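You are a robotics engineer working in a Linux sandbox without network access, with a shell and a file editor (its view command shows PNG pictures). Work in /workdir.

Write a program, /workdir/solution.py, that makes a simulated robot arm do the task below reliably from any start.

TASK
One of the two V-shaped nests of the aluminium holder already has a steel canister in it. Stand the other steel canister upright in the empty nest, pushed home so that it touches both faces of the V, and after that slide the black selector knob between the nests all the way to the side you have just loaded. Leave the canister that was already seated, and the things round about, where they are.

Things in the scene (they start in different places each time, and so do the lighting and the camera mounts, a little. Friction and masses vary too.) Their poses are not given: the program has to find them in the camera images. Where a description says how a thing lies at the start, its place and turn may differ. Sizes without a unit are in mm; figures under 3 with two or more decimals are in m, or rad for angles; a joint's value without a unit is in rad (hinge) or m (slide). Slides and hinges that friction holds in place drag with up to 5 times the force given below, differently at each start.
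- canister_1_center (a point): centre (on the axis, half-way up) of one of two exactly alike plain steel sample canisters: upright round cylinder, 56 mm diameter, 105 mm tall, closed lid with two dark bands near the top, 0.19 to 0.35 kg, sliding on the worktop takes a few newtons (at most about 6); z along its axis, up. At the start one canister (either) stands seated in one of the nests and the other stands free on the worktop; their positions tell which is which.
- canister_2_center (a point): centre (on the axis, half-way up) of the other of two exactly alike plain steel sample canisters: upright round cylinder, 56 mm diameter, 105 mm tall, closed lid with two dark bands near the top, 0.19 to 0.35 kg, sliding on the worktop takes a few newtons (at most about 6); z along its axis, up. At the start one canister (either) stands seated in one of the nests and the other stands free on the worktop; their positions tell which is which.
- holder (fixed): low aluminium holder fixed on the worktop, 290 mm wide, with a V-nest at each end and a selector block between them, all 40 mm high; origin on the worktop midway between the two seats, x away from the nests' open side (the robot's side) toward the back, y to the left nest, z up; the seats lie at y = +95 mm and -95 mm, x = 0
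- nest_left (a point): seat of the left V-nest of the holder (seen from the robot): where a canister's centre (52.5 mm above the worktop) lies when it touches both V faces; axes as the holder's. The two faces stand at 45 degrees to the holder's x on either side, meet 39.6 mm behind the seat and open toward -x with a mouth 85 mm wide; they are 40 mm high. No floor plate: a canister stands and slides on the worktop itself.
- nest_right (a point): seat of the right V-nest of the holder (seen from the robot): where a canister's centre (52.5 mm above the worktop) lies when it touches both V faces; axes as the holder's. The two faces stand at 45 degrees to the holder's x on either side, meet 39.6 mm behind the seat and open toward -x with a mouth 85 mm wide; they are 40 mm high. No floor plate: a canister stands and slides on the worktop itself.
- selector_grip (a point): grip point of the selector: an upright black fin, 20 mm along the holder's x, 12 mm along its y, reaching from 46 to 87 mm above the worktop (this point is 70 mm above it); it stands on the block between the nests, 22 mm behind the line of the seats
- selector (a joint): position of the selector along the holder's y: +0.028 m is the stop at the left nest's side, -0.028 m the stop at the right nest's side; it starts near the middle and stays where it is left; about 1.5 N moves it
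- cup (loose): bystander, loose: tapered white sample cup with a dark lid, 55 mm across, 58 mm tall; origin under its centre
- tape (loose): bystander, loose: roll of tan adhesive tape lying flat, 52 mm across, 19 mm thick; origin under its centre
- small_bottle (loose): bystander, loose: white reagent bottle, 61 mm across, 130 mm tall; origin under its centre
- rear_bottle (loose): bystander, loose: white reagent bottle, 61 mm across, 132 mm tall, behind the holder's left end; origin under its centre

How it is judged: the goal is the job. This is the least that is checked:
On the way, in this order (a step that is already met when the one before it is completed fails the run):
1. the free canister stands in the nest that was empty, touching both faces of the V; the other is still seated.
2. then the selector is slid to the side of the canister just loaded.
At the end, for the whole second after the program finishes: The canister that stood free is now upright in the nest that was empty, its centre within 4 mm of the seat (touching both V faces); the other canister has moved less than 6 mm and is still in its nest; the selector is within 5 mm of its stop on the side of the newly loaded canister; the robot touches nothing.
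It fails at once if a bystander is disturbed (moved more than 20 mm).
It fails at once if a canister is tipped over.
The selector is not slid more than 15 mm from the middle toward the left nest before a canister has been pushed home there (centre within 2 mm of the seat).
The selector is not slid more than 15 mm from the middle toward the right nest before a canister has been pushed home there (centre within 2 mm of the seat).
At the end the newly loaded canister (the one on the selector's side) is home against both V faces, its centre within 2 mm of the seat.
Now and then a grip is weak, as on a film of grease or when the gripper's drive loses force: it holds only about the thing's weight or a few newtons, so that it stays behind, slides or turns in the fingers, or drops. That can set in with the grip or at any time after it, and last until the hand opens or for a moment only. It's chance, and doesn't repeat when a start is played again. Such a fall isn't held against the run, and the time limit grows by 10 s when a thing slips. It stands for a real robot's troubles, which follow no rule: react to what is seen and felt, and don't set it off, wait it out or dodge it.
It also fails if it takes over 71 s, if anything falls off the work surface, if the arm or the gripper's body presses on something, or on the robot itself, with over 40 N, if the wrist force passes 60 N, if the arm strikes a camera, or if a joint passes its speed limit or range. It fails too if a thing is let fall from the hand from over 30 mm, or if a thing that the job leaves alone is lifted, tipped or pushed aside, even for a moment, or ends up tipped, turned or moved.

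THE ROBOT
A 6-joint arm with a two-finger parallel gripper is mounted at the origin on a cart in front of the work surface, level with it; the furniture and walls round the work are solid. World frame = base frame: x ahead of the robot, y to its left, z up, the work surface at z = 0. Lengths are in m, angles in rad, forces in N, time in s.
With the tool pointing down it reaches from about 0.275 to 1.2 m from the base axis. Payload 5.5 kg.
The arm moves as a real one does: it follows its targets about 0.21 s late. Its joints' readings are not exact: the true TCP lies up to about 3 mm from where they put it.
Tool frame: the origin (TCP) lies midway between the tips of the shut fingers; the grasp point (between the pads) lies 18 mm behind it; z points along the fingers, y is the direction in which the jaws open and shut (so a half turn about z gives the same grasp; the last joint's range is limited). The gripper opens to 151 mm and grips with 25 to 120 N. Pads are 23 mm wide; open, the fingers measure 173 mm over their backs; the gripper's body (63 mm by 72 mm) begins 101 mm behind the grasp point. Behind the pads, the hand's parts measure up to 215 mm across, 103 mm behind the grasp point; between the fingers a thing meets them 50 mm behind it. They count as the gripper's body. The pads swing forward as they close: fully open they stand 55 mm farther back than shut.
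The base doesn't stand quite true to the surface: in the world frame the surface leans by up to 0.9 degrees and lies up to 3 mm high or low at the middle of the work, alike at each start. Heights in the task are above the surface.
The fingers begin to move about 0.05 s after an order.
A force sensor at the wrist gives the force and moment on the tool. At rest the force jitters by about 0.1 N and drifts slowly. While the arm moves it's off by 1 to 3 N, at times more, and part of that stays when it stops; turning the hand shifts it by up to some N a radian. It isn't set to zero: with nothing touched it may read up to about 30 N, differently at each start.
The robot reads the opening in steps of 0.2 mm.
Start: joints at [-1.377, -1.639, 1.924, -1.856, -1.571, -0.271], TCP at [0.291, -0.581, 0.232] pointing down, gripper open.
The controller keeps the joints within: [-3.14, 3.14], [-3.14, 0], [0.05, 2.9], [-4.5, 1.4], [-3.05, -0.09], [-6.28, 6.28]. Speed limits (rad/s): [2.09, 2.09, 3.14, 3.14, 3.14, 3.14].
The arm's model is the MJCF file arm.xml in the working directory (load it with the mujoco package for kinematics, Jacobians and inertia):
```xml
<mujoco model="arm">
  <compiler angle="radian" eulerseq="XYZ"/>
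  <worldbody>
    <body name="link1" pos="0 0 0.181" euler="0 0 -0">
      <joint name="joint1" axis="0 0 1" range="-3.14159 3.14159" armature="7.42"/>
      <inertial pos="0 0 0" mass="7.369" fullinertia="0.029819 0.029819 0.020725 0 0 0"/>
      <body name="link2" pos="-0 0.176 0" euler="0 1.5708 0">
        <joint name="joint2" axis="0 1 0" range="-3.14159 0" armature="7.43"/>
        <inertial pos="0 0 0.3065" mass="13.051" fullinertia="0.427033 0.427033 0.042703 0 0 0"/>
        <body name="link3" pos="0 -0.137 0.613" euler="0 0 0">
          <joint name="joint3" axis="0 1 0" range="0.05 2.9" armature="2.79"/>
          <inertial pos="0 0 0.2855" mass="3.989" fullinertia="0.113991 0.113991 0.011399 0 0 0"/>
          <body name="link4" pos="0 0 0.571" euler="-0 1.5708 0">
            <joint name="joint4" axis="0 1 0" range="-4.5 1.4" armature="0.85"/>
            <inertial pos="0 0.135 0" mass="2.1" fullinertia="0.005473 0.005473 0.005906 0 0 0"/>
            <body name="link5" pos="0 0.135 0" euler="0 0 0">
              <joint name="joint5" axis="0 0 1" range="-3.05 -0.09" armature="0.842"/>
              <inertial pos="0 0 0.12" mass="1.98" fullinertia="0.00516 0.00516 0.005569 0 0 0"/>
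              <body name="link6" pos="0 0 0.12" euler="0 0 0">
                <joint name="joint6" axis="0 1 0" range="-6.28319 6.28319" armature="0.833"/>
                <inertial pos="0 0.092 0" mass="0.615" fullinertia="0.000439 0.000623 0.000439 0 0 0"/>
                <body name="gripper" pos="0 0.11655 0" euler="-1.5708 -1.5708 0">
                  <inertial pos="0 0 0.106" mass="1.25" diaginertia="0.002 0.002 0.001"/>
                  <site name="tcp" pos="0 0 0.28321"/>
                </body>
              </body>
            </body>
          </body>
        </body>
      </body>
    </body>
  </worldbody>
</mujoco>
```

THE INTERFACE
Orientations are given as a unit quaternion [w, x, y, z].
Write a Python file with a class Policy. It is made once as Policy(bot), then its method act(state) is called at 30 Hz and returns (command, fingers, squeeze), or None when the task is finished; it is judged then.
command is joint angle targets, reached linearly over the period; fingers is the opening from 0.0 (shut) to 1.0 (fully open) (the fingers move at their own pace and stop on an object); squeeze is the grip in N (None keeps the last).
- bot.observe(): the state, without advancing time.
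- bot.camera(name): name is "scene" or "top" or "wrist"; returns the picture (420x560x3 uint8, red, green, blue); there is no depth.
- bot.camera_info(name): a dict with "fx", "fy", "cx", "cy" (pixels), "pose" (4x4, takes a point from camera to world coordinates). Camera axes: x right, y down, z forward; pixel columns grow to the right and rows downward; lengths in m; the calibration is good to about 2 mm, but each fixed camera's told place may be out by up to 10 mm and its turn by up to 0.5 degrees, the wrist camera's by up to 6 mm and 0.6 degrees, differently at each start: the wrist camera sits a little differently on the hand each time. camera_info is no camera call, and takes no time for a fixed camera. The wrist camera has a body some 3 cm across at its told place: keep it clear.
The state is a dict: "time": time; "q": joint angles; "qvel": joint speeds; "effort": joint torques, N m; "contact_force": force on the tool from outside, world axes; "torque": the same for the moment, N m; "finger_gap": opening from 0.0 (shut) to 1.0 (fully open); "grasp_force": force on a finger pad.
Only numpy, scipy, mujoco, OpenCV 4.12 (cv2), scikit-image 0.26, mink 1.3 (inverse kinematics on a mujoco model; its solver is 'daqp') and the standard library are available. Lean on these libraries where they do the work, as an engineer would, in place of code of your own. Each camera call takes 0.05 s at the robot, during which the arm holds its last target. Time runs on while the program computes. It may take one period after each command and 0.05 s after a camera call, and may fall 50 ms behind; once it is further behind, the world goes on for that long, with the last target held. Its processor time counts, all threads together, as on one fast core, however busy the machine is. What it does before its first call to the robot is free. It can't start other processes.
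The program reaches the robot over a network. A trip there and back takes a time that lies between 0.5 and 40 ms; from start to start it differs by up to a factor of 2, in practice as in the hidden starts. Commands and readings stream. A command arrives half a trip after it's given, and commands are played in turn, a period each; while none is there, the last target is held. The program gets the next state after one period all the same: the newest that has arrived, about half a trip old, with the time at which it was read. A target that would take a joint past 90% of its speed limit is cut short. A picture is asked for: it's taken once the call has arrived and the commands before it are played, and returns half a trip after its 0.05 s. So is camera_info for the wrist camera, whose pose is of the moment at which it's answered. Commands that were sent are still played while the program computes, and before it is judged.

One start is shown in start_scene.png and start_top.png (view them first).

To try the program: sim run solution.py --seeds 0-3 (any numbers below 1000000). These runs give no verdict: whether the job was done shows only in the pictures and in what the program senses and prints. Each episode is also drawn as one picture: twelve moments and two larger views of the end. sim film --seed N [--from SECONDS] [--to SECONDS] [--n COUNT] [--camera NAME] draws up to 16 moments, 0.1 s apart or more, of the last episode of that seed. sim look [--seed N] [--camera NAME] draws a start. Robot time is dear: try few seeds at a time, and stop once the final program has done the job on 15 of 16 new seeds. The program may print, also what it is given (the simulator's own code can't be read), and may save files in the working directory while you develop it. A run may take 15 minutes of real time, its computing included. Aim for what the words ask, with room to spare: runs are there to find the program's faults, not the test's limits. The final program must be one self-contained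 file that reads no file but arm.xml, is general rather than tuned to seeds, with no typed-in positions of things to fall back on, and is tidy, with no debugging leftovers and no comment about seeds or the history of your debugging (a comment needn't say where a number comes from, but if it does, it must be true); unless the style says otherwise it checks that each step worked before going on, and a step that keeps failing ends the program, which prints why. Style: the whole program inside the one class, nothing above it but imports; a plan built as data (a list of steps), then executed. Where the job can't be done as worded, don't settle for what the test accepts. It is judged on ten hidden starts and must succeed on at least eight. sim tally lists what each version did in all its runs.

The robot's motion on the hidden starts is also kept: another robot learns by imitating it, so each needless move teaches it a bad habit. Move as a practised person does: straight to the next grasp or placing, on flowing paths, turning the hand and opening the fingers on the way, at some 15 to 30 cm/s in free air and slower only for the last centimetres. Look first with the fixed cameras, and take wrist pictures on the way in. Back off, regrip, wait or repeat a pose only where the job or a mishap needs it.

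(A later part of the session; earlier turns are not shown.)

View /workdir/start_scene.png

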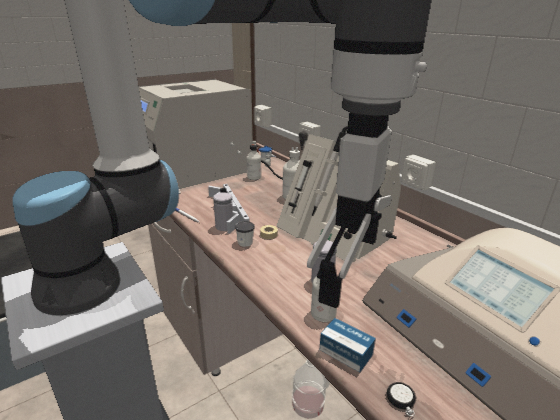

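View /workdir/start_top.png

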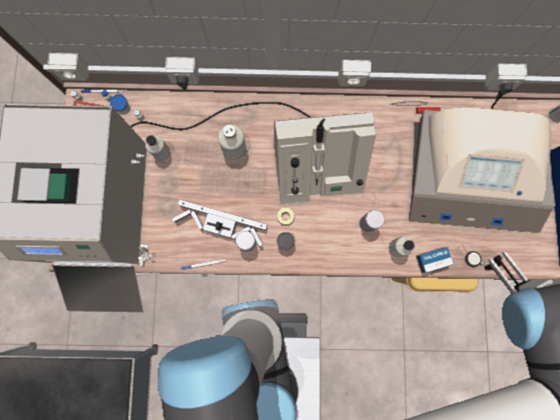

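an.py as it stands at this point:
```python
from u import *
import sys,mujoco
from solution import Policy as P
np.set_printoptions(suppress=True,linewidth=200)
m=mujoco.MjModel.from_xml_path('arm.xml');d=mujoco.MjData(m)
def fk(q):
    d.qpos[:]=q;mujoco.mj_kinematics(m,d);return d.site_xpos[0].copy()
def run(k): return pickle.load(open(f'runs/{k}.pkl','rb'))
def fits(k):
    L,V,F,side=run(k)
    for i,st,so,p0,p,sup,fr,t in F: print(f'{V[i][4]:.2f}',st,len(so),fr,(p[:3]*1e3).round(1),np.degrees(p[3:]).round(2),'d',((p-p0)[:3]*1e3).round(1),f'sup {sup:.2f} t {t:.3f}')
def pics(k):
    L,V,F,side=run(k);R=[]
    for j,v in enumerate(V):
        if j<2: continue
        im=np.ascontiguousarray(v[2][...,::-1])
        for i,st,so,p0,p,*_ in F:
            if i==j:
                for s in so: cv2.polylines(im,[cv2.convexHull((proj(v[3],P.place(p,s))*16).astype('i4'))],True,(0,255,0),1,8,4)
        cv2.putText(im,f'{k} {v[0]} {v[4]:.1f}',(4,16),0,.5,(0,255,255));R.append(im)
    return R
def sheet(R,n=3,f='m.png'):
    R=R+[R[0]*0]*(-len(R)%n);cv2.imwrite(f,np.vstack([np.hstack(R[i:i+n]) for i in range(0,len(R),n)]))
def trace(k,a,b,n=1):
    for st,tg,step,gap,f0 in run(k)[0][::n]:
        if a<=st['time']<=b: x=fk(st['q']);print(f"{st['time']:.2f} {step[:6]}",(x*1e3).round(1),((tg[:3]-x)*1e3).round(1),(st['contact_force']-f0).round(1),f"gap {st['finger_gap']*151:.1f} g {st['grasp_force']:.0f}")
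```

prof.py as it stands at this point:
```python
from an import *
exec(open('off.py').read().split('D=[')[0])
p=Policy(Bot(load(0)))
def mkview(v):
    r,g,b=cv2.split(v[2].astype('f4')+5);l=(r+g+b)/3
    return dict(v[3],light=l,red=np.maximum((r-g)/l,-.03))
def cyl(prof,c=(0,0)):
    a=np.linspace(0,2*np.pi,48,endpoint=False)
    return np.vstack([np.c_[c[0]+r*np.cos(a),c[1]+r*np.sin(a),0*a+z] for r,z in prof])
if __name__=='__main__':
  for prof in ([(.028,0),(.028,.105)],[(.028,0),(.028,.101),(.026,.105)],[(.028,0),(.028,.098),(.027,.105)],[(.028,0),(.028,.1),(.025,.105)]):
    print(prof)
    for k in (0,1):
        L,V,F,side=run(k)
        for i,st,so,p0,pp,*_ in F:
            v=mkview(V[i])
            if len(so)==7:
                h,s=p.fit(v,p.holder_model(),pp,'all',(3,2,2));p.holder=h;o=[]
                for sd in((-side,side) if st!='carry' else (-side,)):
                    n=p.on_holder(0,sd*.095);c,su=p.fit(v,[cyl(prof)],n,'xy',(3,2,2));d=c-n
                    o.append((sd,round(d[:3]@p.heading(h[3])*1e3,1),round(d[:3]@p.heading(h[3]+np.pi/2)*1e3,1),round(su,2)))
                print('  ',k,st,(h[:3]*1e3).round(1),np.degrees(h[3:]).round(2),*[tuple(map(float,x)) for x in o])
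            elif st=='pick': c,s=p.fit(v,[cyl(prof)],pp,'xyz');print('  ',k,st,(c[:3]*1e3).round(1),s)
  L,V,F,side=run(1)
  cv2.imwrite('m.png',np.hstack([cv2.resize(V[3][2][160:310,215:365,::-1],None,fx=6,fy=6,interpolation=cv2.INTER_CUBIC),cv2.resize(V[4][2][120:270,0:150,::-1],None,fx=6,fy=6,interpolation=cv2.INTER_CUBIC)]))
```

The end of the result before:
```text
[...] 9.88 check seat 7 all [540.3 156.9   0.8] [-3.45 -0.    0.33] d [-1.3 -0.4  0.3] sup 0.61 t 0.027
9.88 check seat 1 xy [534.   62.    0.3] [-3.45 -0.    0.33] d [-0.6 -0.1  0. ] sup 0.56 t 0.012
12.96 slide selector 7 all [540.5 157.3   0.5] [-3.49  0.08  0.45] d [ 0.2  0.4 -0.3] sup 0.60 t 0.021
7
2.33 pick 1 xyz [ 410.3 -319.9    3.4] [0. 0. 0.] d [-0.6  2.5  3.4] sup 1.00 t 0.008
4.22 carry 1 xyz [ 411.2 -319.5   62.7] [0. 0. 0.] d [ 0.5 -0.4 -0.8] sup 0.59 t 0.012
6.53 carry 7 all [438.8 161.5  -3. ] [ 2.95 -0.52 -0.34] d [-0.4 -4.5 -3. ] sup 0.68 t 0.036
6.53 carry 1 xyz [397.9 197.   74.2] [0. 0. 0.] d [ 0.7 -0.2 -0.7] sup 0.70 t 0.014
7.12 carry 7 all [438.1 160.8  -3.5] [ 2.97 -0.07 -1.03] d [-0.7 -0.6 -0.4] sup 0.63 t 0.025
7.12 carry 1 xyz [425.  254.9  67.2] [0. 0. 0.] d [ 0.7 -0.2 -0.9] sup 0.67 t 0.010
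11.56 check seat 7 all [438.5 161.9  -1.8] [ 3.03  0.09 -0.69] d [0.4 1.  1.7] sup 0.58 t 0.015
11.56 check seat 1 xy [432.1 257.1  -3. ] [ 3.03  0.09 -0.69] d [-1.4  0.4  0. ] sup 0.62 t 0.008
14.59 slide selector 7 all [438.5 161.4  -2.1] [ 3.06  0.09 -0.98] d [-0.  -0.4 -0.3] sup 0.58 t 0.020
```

```bash
cd /workdir; python -c "
from an import *
sheet(pics(2)+pics(3)+pics(6)+pics(7),6)
trace(3,4.4,9.5,2);print();trace(7,7.1,10.3,2);print();trace(2,6.5,8.4,1)"; python - <<'E'
from prof import *
for k in range(2,8):
    L,V,F,side=run(k)
    for i,st,so,p0,pp,*_ in F:
        v=mkview(V[i])
        if len(so)==7 and st!='carry':
          for solids in (p.holder_model()+[p.canister_model((0,-side*.095))],p.holder_model()):
            h,s=p.fit(v,solids,pp,'all',(3,2,2));p.holder=h;o=[]
            for sd in(-side,side):
                n=p.on_holder(0,sd*.095);c,su=p.fit(v,[p.canister_solid],n,'xy',(3,2,2));d=c-n
                o.append((sd,round(d[:3]@p.heading(h[3])*1e3,1),round(d[:3]@p.heading(h[3]+np.pi/2)*1e3,1)))
            print(k,st[:5],*[tuple(map(float,x)) for x in o],end='  |  ')
          print()
E
```

View /workdir/m.png

```text
4.42 carry [ 432.9 -223.1   69.5] [ 0.3 -0.4 39. ] [ 0.7 -0.3 -4. ] gap 54.3 g 63
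4.48 carry [ 433.  -223.2   78.6] [ 0.3 -0.1 40. ] [ 0.5  0.  -4.7] gap 54.3 g 63
4.55 carry [ 433.2 -223.3   88.7] [ 0.5  1.  36.6] [ 0.7  0.4 -4.6] gap 54.3 g 63
4.62 carry [ 433.3 -223.4   99.1] [ 1.4  4.  29. ] [ 0.9  0.1 -3.7] gap 54.3 g 63
4.68 carry [ 433.5 -223.3  108.8] [ 3.4  9.7 19.7] [ 1.2 -1.  -3. ] gap 54.3 g 63
4.82 carry [ 434.7 -220.1  121.7] [ 5.5 15.8  6.8] [ 1.  -0.5 -1.6] gap 54.3 g 63
4.88 carry [ 435.6 -217.4  124.8] [ 9.1 25.7  3.7] [ 0.5 -0.7 -2.5] gap 54.3 g 63
4.95 carry [ 436.9 -213.6  126.4] [12.7 37.1  2. ] [-0.3 -1.4 -3. ] gap 54.3 g 63
5.02 carry [ 439.3 -207.   127.3] [15.1 47.3  1.1] [ 0.3 -1.9 -3.3] gap 54.3 g 63
5.08 carry [ 442.7 -197.4  127.7] [15.8 55.1  0.6] [ 0.7 -0.  -3.2] gap 54.3 g 63
5.15 carry [ 446.8 -185.   127.9] [14.6 60.4  0.3] [ 0.5  0.2 -3.4] gap 54.3 g 63
5.22 carry [ 451.1 -170.6  128. ] [12.3 63.8  0.2] [ 1.7 -1.1 -3. ] gap 55.3 g 25
5.28 carry [ 455.1 -154.8  128. ] [ 9.1 65.9  0.1] [ 0.9 -0.1 -3.2] gap 54.1 g 68
5.35 carry [ 458.6 -138.1  128. ] [ 5.6 67.1  0.1] [ 0.  -0.9 -3.8] gap 54.1 g 68
5.42 carry [ 461.2 -120.9  127.9] [ 2.  67.8  0. ] [ 0.6 -0.3 -3.9] gap 54.1 g 68
5.48 carry [ 462.9 -103.3  127.9] [-1.2 68.   0. ] [ 1.6 -1.2 -4.1] gap 54.1 g 68
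5.55 carry [463.6 -85.5 127.9] [-3.8 68.1  0. ] [ 1.2 -0.1 -3.8] gap 54.1 g 68
5.62 carry [463.5 -67.7 127.8] [-5.7 68.   0. ] [ 1.6  0.1 -3.2] gap 54.1 g 68
5.68 carry [462.8 -49.9 127.7] [-6.9 68.   0. ] [ 1.5 -0.3 -2.7] gap 54.1 g 68
5.75 carry [461.5 -32.  127.7] [-7.1 68.   0. ] [ 1.8 -0.3 -2.6] gap 54.1 g 68
5.82 carry [459.9 -14.2 127.6] [-6.3 68.1  0. ] [ 0.3 -1.3 -2.6] gap 54.1 g 68
5.88 carry [458.2   3.6 127.6] [-4.5 68.2  0. ] [-0.3 -1.  -3.6] gap 54.1 g 68
5.95 carry [456.8  21.4 127.5] [-1.8 68.3  0. ] [ 0.2 -0.8 -3.9] gap 54.1 g 68
6.02 carry [455.8  39.2 127.4] [ 2.  68.1  0. ] [ 0.6 -0.5 -2.6] gap 54.1 g 68
6.08 carry [455.5  57.  127.3] [ 6.5 67.8  0.1] [-0.1 -0.2 -2.9] gap 54.1 g 68
6.15 carry [456.2  74.6 127.3] [11.6 67.   0. ] [ 0.4 -0.1 -4.4] gap 54.1 g 68
6.22 carry [458.   92.2 127.3] [16.9 65.9 -0. ] [ 0.7  0.4 -3.5] gap 54.1 g 68
6.28 carry [461.2 109.5 127.3] [22.  64.5 -0.1] [-1.3 -0.4 -3.3] gap 54.1 g 68
6.35 carry [465.7 126.4 127.4] [26.7 62.8 -0.2] [-1.4 -0.4 -3.6] gap 54.1 g 68
6.42 carry [471.5 143.  127.4] [30.1 60.3 -0.3] [ 0.8 -0.3 -3.8] gap 54.1 g 68
6.48 carry [478.6 159.1 127.5] [31.6 56.4 -0.4] [-0.6 -0.2 -3.4] gap 54.1 g 68
6.55 carry [486.5 174.6 127.5] [30.5 50.4 -0.4] [ 1.6  0.3 -3.2] gap 54.1 g 68
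6.69 carry [503.2 202.6 127.4] [18.  29.2  0.1] [ 2.   1.5 -3.5] gap 54.1 g 69
6.76 carry [508.3 211.2 127.2] [14.3 25.1  1.3] [ 0.4  0.8 -4.1] gap 54.1 g 69
6.83 carry [512.9 218.6 127.1] [ 9.8 19.8  2. ] [ 0.9  0.5 -3.5] gap 54.1 g 69
6.89 carry [516.7 225.2 127.4] [ 6.1 13.9  1.5] [ 1.5  1.  -3.1] gap 54.1 g 69
6.96 carry [519.2 230.4 127.8] [ 3.5  8.7 -0.9] [ 1.6  0.4 -2.9] gap 54.1 g 69
7.03 carry [520.7 234.1 128.3] [ 2.   5.  -5.5] [ 1.   0.5 -2.9] gap 54.1 g 69
7.09 carry [521.6 236.3 128. ] [  1.1   2.8 -11.9] [ 0.8 -0.  -2.9] gap 54.1 g 68
7.16 seat [522.1 237.6 126.7] [  0.6   1.4 -19. ] [ 0.2  0.1 -0.2] gap 54.1 g 68
7.29 seat [522.4 238.6 119.4] [ -0.1  -0.1 -21.3] [ 0.7  0.  -1.2] gap 54.1 g 69
7.36 seat [522.4 238.8 115.3] [ -0.9  -1.1 -27.1] [0.4 0.1 0. ] gap 54.1 g 69
7.42 seat [522.6 238.8 110. ] [ -1.6  -1.8 -31.5] [0.4 0.5 0.1] gap 54.1 g 69
7.49 seat [522.3 238.5 102.7] [ -1.5  -1.7 -32.7] [-0.2  0.2  0. ] gap 54.1 g 69
7.56 seat [521.9 238.   94.4] [ -1.1  -1.3 -31.1] [ 0.4  0.3 -0.1] gap 54.1 g 69
7.62 seat [521.5 237.6  85.7] [ -0.6  -0.8 -26.6] [ 0.3  0.4 -0.7] gap 54.1 g 69
7.69 seat [521.1 237.2  77.3] [ -0.2  -0.4 -20.1] [ 0.5  0.4 -0.7] gap 54.1 g 69
7.76 seat [520.8 237.   70.2] [  0.   -0.2 -13.5] [ 0.7 -0.4 -1.6] gap 54.1 g 69
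7.83 seat [520.6 236.9  64.8] [ 0.3 -0.1 -8.3] [ 0.4 -0.3 -1.9] gap 54.1 g 69
7.89 seat [520.4 236.8  61.1] [ 0.4  0.  -5.2] [ 0.6  0.4 -1.7] gap 54.1 g 69
7.96 seat [520.4 236.8  58.9] [ 0.4  0.  -3.5] [-0.1  0.7 -1.2] gap 54.1 g 69
8.03 seat [520.4 236.7  57.5] [0.4 0.  0.3] [-3.5  1.8 14. ] gap 54.1 g 70
8.09 seat [521.3 236.8  57.3] [0.7 0.3 0.5] [-4.4  0.2 20.9] gap 54.1 g 71
8.16 seat [521.7 236.9  57.4] [1.8 0.6 0.4] [-3.   0.  15.3] gap 54.1 g 71
8.22 seat [521.7 236.9  57.5] [3.5 0.7 0.3] [-1.8 -0.2  8.6] gap 54.1 g 70
8.29 seat [522.  237.1  57.6] [4.5 0.6 0.2] [-1.4 -0.1  5.3] gap 54.1 g 69
8.36 seat [522.9 237.2  57.6] [4.7 0.6 0.2] [-1.1  0.5  3.4] gap 54.1 g 69
8.43 seat [524.  237.4  57.7] [4.2 0.5 0.2] [-1.2  0.2  2.4] gap 54.1 g 69
8.49 seat [525.3 237.6  57.7] [3.5 0.3 0.1] [-0.8  0.4  2.2] gap 54.1 g 69
8.56 seat [526.3 237.7  57.7] [2.7 0.2 0.1] [-0.8  0.   1.9] gap 54.1 g 69
8.62 seat [527.2 237.7  57.7] [2.1 0.2 0.1] [-0.5 -0.   2. ] gap 54.1 g 69
8.69 seat [527.9 237.8  57.7] [1.7 0.2 0.1] [-0.2  0.1  2.1] gap 54.1 g 69
8.76 seat [528.4 237.8  57.7] [1.4 0.2 0.1] [-0.6  0.   2.1] gap 54.1 g 69
8.82 seat [528.8 237.9  57.7] [1.3 0.2 0.1] [-0.6 -0.   2.3] gap 54.1 g 69
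8.89 seat [529.2 237.9  57.7] [1.2 0.1 0.1] [-0.9  0.   2.5] gap 54.1 g 69
8.96 seat [529.5 237.9  57.7] [1.2 0.2 0.1] [-0.5 -0.1  2.5] gap 54.1 g 69
9.03 seat [529.8 238.   57.7] [1.1 0.2 0.1] [-1.3  0.   3. ] gap 54.1 g 69
9.09 seat [530.  238.   57.7] [1.1 0.2 0.1] [-2.6 -0.8  5.2] gap 54.1 g 69
9.16 seat [530.2 238.   57.7] [1.1 0.2 0.1] [-4.8 -1.1  7.7] gap 54.1 g 69
9.22 seat [530.3 238.   57.7] [1.  0.1 0.1] [-7.2 -1.7 11.1] gap 54.1 g 70
9.29 check  [530.4 238.   57.7] [0.9 0.1 0.1] [-9.9 -1.9 13.5] gap 54.1 g 70
9.36 check  [530.4 238.   57.6] [0.9 0.1 0.2] [-0.8 -0.2  1.8] gap 58.0 g 0
9.43 check  [531.1 238.1  57.8] [0.2 0.  0.5] [0.2 0.4 2.9] gap 68.4 g 0
9.49 check  [531.2 238.1  57.8] [ 0.1 -0.   3.4] [0.1 0.2 2.6] gap 70.1 g 0

7.16 seat [424.7 255.6 116.4] [  0.2   0.2 -19. ] [ 0.1 -0.  -1. ] gap 54.5 g 56
7.22 seat [424.6 255.7 112.2] [  0.   -0.1 -24.7] [-0.1 -0.3 -0.2] gap 54.5 g 56
7.29 seat [424.9 255.8 107.6] [ -0.5  -0.4 -30.2] [ 0.8 -0.2  0.5] gap 54.5 g 56
7.36 seat [424.9 255.8 101.2] [ -0.7  -0.5 -33.1] [ 0.9  0.3 -0.4] gap 54.5 g 56
7.42 seat [424.9 255.7  93.2] [ -0.7  -0.4 -32.9] [ 0.2 -0.6 -0.7] gap 54.5 g 56
7.49 seat [424.7 255.5  84.5] [ -0.5  -0.3 -29.5] [ 0.6 -0.1 -1.1] gap 54.5 g 56
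7.56 seat [424.5 255.4  75.7] [ -0.3  -0.2 -23.7] [ 0.6 -0.1 -1.2] gap 54.5 g 56
7.62 seat [424.3 255.3  67.8] [ -0.   -0.1 -16.9] [ 0.8  0.5 -2. ] gap 54.5 g 56
7.69 seat [424.1 255.2  61.4] [  0.1  -0.  -10.7] [ 0.4  0.8 -2.3] gap 54.5 g 56
7.76 seat [423.9 255.2  56.8] [ 0.3  0.  -6.7] [ 0.2 -0.1 -1.9] gap 54.5 g 56
7.83 seat [423.9 255.2  54. ] [ 0.3  0.1 -4.4] [ 0.5 -0.  -1.9] gap 54.5 g 56
7.89 seat [423.9 255.2  52.3] [ 0.3  0.1 -3.1] [ 0.3 -0.1 -1. ] gap 54.5 g 56
7.96 seat [424.3 255.2  51.4] [-0.1  0.   0.3] [-0.2  0.   6. ] gap 54.5 g 55
8.03 seat [424.5 255.3  50.7] [ 1.9 -0.   1. ] [-0.3 -0.5  6.5] gap 54.5 g 55
8.09 seat [424.5 255.2  50.5] [4.2 0.1 1.2] [ 0.3 -0.4  2.3] gap 54.5 g 55
8.16 seat [424.6 255.2  50.6] [5.6 0.2 1.1] [-0.4 -0.1 -1.3] gap 54.5 g 54
8.22 seat [425.7 255.2  50.9] [5.6 0.3 0.8] [ 0.4 -0.2 -1. ] gap 54.5 g 54
8.29 seat [427.2 255.3  51.2] [4.8 0.3 0.5] [ 0.4 -0.8 -1.3] gap 54.5 g 54
8.36 seat [428.6 255.4  51.3] [3.8 0.3 0.3] [ 0.7 -0.4 -1.4] gap 54.5 g 54
8.43 seat [429.8 255.4  51.4] [2.9 0.2 0.2] [ 0.2  0.1 -1. ] gap 54.5 g 54
8.49 seat [430.8 255.5  51.5] [2.2 0.2 0.2] [ 0.3 -0.1 -1. ] gap 54.5 g 54
8.56 seat [431.5 255.5  51.5] [1.8 0.1 0.2] [ 0.4 -0.2 -1. ] gap 54.5 g 54
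8.62 seat [432.  255.6  51.5] [1.6 0.1 0.2] [ 0.3 -0.1 -0.8] gap 54.5 g 54
8.69 seat [432.4 255.6  51.5] [1.4 0.1 0.2] [ 0.2 -0.3 -1.1] gap 54.5 g 54
8.76 seat [432.7 255.6  51.5] [1.4 0.1 0.2] [-0.1 -0.2 -0.9] gap 54.5 g 54
8.82 seat [433.  255.7  51.5] [1.4 0.1 0.2] [-0.5  0.4 -1.1] gap 54.5 g 54
8.89 seat [433.3 255.7  51.4] [1.4 0.1 0.2] [-0.7  0.6 -1.1] gap 54.5 g 54
8.96 seat [433.5 255.7  51.4] [1.4 0.1 0.2] [-0.6  0.8 -0.9] gap 54.5 g 54
9.03 seat [433.8 255.8  51.4] [1.3 0.1 0.2] [-0.8  0.9 -0.9] gap 54.5 g 54
9.09 seat [434.1 255.8  51.4] [1.3 0.1 0.2] [-1.5  0.9 -0. ] gap 54.5 g 54
9.16 seat [434.3 255.8  51.5] [1.3 0.1 0.2] [-2.1  1.1  1.4] gap 54.5 g 54
9.22 seat [434.6 255.9  51.5] [1.2 0.1 0.2] [-2.6  1.4  2.1] gap 54.5 g 55
9.29 seat [434.9 256.   51.5] [1.1 0.1 0.1] [-2.9  1.3  2.3] gap 54.5 g 55
9.36 seat [435.1 256.   51.5] [1.1 0.1 0.1] [-3.1  1.5  2.6] gap 54.5 g 55
9.43 seat [435.3 256.1  51.5] [1.1 0.1 0.1] [-3.1  1.5  2.7] gap 54.5 g 55
9.49 seat [435.5 256.2  51.6] [1.  0.1 0.1] [-3.1  1.6  3.2] gap 54.5 g 55
9.56 seat [435.7 256.2  51.6] [1.  0.1 0.1] [-3.2  1.8  3.1] gap 54.5 g 55
9.62 seat [435.9 256.3  51.6] [1.  0.1 0.1] [-3.5  1.8  3.2] gap 54.5 g 55
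9.69 seat [436.1 256.4  51.6] [1.  0.1 0.1] [-3.4  1.9  3.5] gap 54.5 g 56
9.76 seat [436.2 256.4  51.6] [1.  0.1 0.1] [-3.4  1.6  3.2] gap 54.5 g 56
9.82 seat [436.4 256.5  51.6] [1.  0.1 0.1] [-3.5  1.3  3.5] gap 54.5 g 56
9.89 seat [436.6 256.5  51.6] [1.  0.1 0.1] [-3.6  0.9  3.8] gap 54.5 g 56
9.96 check  [436.7 256.6  51.5] [0.9 0.1 0.1] [-3.7  0.3  3.8] gap 54.5 g 56
10.03 check  [436.9 256.6  51.5] [0.7 0.1 0.1] [-3.6  0.3  3.6] gap 54.5 g 56
10.09 check  [437.3 256.6  51.6] [0.4 0.1 0.2] [ 0.2 -0.3  1.4] gap 63.4 g 0
10.16 check  [437.5 256.6  51.7] [0.1 0.  1.5] [-0.  -0.1  1.2] gap 69.9 g 0
10.22 check  [437.5 256.7  51.7] [0.1 0.  6.2] [-0.1 -0.   1. ] gap 70.1 g 0
10.29 check  [437.5 256.6  52. ] [ 0.1  0.  14.7] [-0.1  0.3  0.7] gap 70.1 g 0

6.52 seat [545.5  50.3 116.9] [  0.3   0.1 -18.7] [-0.4 -0.2 -1.3] gap 54.3 g 63
6.55 seat [545.4  50.4 114.7] [  0.2   0.1 -21.2] [-0.3  0.2 -2.1] gap 54.3 g 63
6.58 seat [545.4  50.4 112.7] [  0.1   0.  -23.8] [-0.3  0.4 -0.8] gap 54.3 g 63
6.62 seat [545.5  50.4 110.6] [ -0.2   0.  -26.3] [ 0.2  0.4 -0.1] gap 54.3 g 63
6.65 seat [545.7  50.4 108.1] [ -0.5   0.  -28.5] [ 0.2  0.7 -0.6] gap 54.3 g 63
6.68 seat [545.7  50.4 105.2] [ -0.7   0.  -30.1] [-0.2  0.7 -0.5] gap 54.3 g 63
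6.72 seat [545.8  50.4 101.9] [ -0.8   0.  -31.2] [-0.   0.3 -0.7] gap 54.3 g 63
6.75 seat [545.7  50.4  98.3] [ -0.7   0.  -31.6] [ 0.7  0.7 -0.4] gap 54.3 g 63
6.78 seat [545.5  50.4  94.3] [ -0.6   0.  -31.3] [ 0.7  0.2 -1.3] gap 54.3 g 63
6.82 seat [545.5  50.4  90.3] [ -0.5   0.  -30.3] [-0.  -0.2 -0.9] gap 54.3 g 63
6.85 seat [545.4  50.4  86.1] [ -0.4   0.  -28.5] [-0.2  0.1 -1.6] gap 54.3 g 63
6.88 seat [545.3  50.4  81.9] [ -0.3   0.  -26.1] [-0.1 -0.1 -2.1] gap 54.3 g 63
6.92 seat [545.1  50.4  77.8] [ -0.2   0.  -23.1] [ 0.8 -0.2 -1.4] gap 54.3 g 63
6.95 seat [545.   50.5  73.8] [ -0.1  -0.  -19.9] [-0.1  0.4 -2.1] gap 54.3 g 63
6.98 seat [545.   50.5  70.2] [ -0.   -0.  -16.6] [ 0.3  0.4 -2.1] gap 54.3 g 63
7.02 seat [544.9  50.5  66.8] [  0.1  -0.  -13.4] [ 0.5 -0.3 -1.8] gap 54.3 g 63
7.05 seat [544.7  50.5  63.9] [  0.2  -0.  -10.5] [ 0.4  0.1 -2. ] gap 54.3 g 63
7.08 seat [544.7  50.5  61.5] [ 0.3 -0.1 -8.3] [ 0.3  0.  -2.1] gap 54.3 g 63
7.12 seat [544.6  50.5  59.5] [ 0.3 -0.1 -6.6] [ 0.4  0.3 -2.5] gap 54.3 g 63
7.15 seat [544.6  50.5  57.8] [ 0.4 -0.1 -5.2] [ 0.5  0.2 -2.6] gap 54.3 g 63
7.18 seat [544.5  50.5  56.6] [ 0.4 -0.1 -4.2] [-0.   0.1 -1.9] gap 54.3 g 63
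7.22 seat [544.5  50.5  55.6] [ 0.4 -0.1 -3.5] [ 0.1 -0.1 -2. ] gap 54.3 g 63
7.25 seat [544.6  50.5  54.9] [ 0.4 -0.1 -3. ] [ 0.3  0.  -1.6] gap 54.3 g 63
7.28 seat [544.8  50.4  54.5] [0.1 0.  0.3] [-2.2  0.1 17.6] gap 54.3 g 64
7.32 seat [545.3  50.3  54.5] [-0.   0.3  0.3] [-5.9  1.  22.9] gap 54.3 g 65
7.35 seat [545.7  50.3  54.4] [-0.3  0.7  0.4] [-7.5  1.3 28.4] gap 54.3 g 65
7.38 seat [546.   50.2  54.4] [-0.3  1.   0.4] [-6.6  1.4 27.1] gap 54.3 g 65
7.42 seat [546.1  50.2  54.5] [0.2 1.2 0.3] [-4.2  0.7 18.9] gap 54.3 g 65
7.45 seat [546.   50.3  54.6] [1.4 1.2 0.2] [-0.6 -0.1 11.3] gap 54.3 g 64
7.48 seat [546.   50.4  54.6] [2.5 1.1 0.2] [ 0.  -1.   7.7] gap 54.3 g 64
7.52 seat [545.9  50.5  54.7] [3.5 0.9 0.1] [ 0.2 -2.   5.4] gap 54.3 g 64
7.55 seat [545.9  50.6  54.7] [4.3 0.6 0.1] [-0.2 -1.3  3.9] gap 54.3 g 63
7.58 seat [546.1  50.8  54.7] [4.8 0.3 0.1] [-1.  -1.2  3.9] gap 54.3 g 63
7.62 seat [546.4  51.   54.7] [4.9 0.1 0.1] [-1.6 -0.5  4.1] gap 54.3 g 63
7.65 seat [547.   51.1  54.7] [4.9 0.  0.1] [-1.5 -0.3  3.6] gap 54.3 g 63
7.68 seat [547.6  51.2  54.7] [ 4.6 -0.   0.1] [-1.5  0.1  3.2] gap 54.3 g 63
7.72 seat [548.2  51.2  54.7] [ 4.2 -0.1  0.1] [-1.2 -0.3  2.7] gap 54.3 g 63
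7.75 seat [548.9  51.2  54.7] [ 3.8 -0.1  0.1] [-1.1  0.1  2.5] gap 54.3 g 63
7.78 seat [549.5  51.2  54.8] [ 3.4 -0.1  0.1] [-1.1 -0.2  2.5] gap 54.3 g 63
7.82 seat [550.1  51.2  54.8] [ 3. -0.  0.] [-1.  -0.2  2.7] gap 54.3 g 63
7.85 seat [550.6  51.2  54.8] [ 2.6 -0.   0. ] [-1.  -0.3  2.6] gap 54.3 g 63
7.88 seat [551.1  51.2  54.8] [ 2.3 -0.   0. ] [-0.9 -0.1  2.9] gap 54.3 g 63
7.92 seat [551.5  51.2  54.8] [2. 0. 0.] [-1.2 -0.   2.8] gap 54.3 g 63
7.95 seat [551.9  51.2  54.8] [1.7 0.  0. ] [-1.2  0.1  2.8] gap 54.3 g 63
7.98 seat [552.2  51.1  54.8] [1.6 0.  0. ] [-1.2  0.   2.7] gap 54.3 g 63
8.02 seat [552.4  51.1  54.8] [1.4 0.  0. ] [-1.2  0.   3. ] gap 54.3 g 63
8.05 seat [552.6  51.1  54.8] [1.3 0.1 0. ] [-4.1 -1.1  6.3] gap 54.3 g 63
8.08 seat [552.8  51.1  54.8] [1.2 0.1 0. ] [-5.3 -1.7  7.5] gap 54.3 g 64
8.12 seat [552.9  51.   54.8] [ 1.1  0.1 -0. ] [-6.6 -2.5  8.9] gap 54.3 g 64
8.15 seat [553.   51.   54.8] [ 1.   0.1 -0. ] [-7.7 -2.8  9.9] gap 54.3 g 64
8.18 seat [553.1  50.9  54.8] [ 0.9  0.1 -0. ] [-8.6 -3.5 10.9] gap 54.3 g 64
8.22 check  [553.2  50.9  54.8] [ 0.8  0.2 -0. ] [-9.4 -3.5 11.5] gap 54.3 g 64
8.25 check  [553.3  50.8  54.8] [ 0.8  0.2 -0. ] [-9.9 -3.6 12. ] gap 54.3 g 64
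8.28 check  [553.3  50.8  54.8] [ 0.7  0.3 -0. ] [-10.1  -3.8  12.5] gap 54.3 g 64
8.32 check  [553.4  50.9  54.7] [0.7 0.2 0.1] [-0.9 -0.2  1. ] gap 58.0 g 0
8.35 check  [553.7  51.   54.7] [0.3 0.  0.2] [0.2 0.1 1.8] gap 63.4 g 0
8.38 check  [553.8  51.1  54.8] [ 0.2 -0.   0.5] [-0.2 -0.1  2.1] gap 68.6 g 0
2 check (1.0, -0.7, 0.2) (-1.0, -0.9, -0.0)  |  2 check (1.0, -1.4, 0.3) (-1.0, -1.3, -0.4)  |  
2 slide (1.0, -0.4, 0.3) (-1.0, -0.9, -0.1)  |  2 slide (1.0, -1.2, 0.5) (-1.0, -1.3, -0.4)  |  
3 check (-1.0, -0.9, -0.2) (1.0, -0.8, 0.4)  |  3 check (-1.0, -1.5, -0.5) (1.0, -1.2, 0.7)  |  
3 slide (-1.0, -0.6, -0.4) (1.0, -0.9, 0.2)  |  3 slide (-1.0, -1.4, -0.6) (1.0, -1.1, 0.7)  |  
4 check (-1.0, -1.0, -0.0) (1.0, -0.8, -0.0)  |  4 check (-1.0, -1.2, -0.1) (1.0, -0.9, 0.1)  |  
4 slide (-1.0, -0.4, -0.2) (1.0, -0.7, -0.3)  |  4 slide (-1.0, -1.3, -0.4) (1.0, -0.9, 0.1)  |  
5 check (1.0, -0.5, 0.2) (-1.0, -0.7, -0.0)  |  5 check (1.0, -1.4, 0.2) (-1.0, -1.0, -0.4)  |  
5 slide (1.0, -0.6, 0.4) (-1.0, -0.9, 0.0)  |  5 slide (1.0, -1.4, 0.4) (-1.0, -1.1, -0.3)  |  
6 check (1.0, -0.4, 0.2) (-1.0, -0.6, -0.1)  |  6 check (1.0, -1.2, 0.3) (-1.0, -0.9, -0.5)  |  
6 slide (1.0, -0.4, 0.2) (-1.0, -0.7, 0.2)  |  6 slide (1.0, -1.3, 0.3) (-1.0, -0.9, -0.2)  |  
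7 check (-1.0, -0.8, -0.3) (1.0, -1.4, 0.5)  |  7 check (-1.0, -1.4, -0.5) (1.0, -1.7, 0.8)  |  
7 slide (-1.0, -0.7, -0.4) (1.0, -1.7, 0.3)  |  7 slide (-1.0, -1.6, -0.5) (1.0, -1.8, 0.7)  |
```

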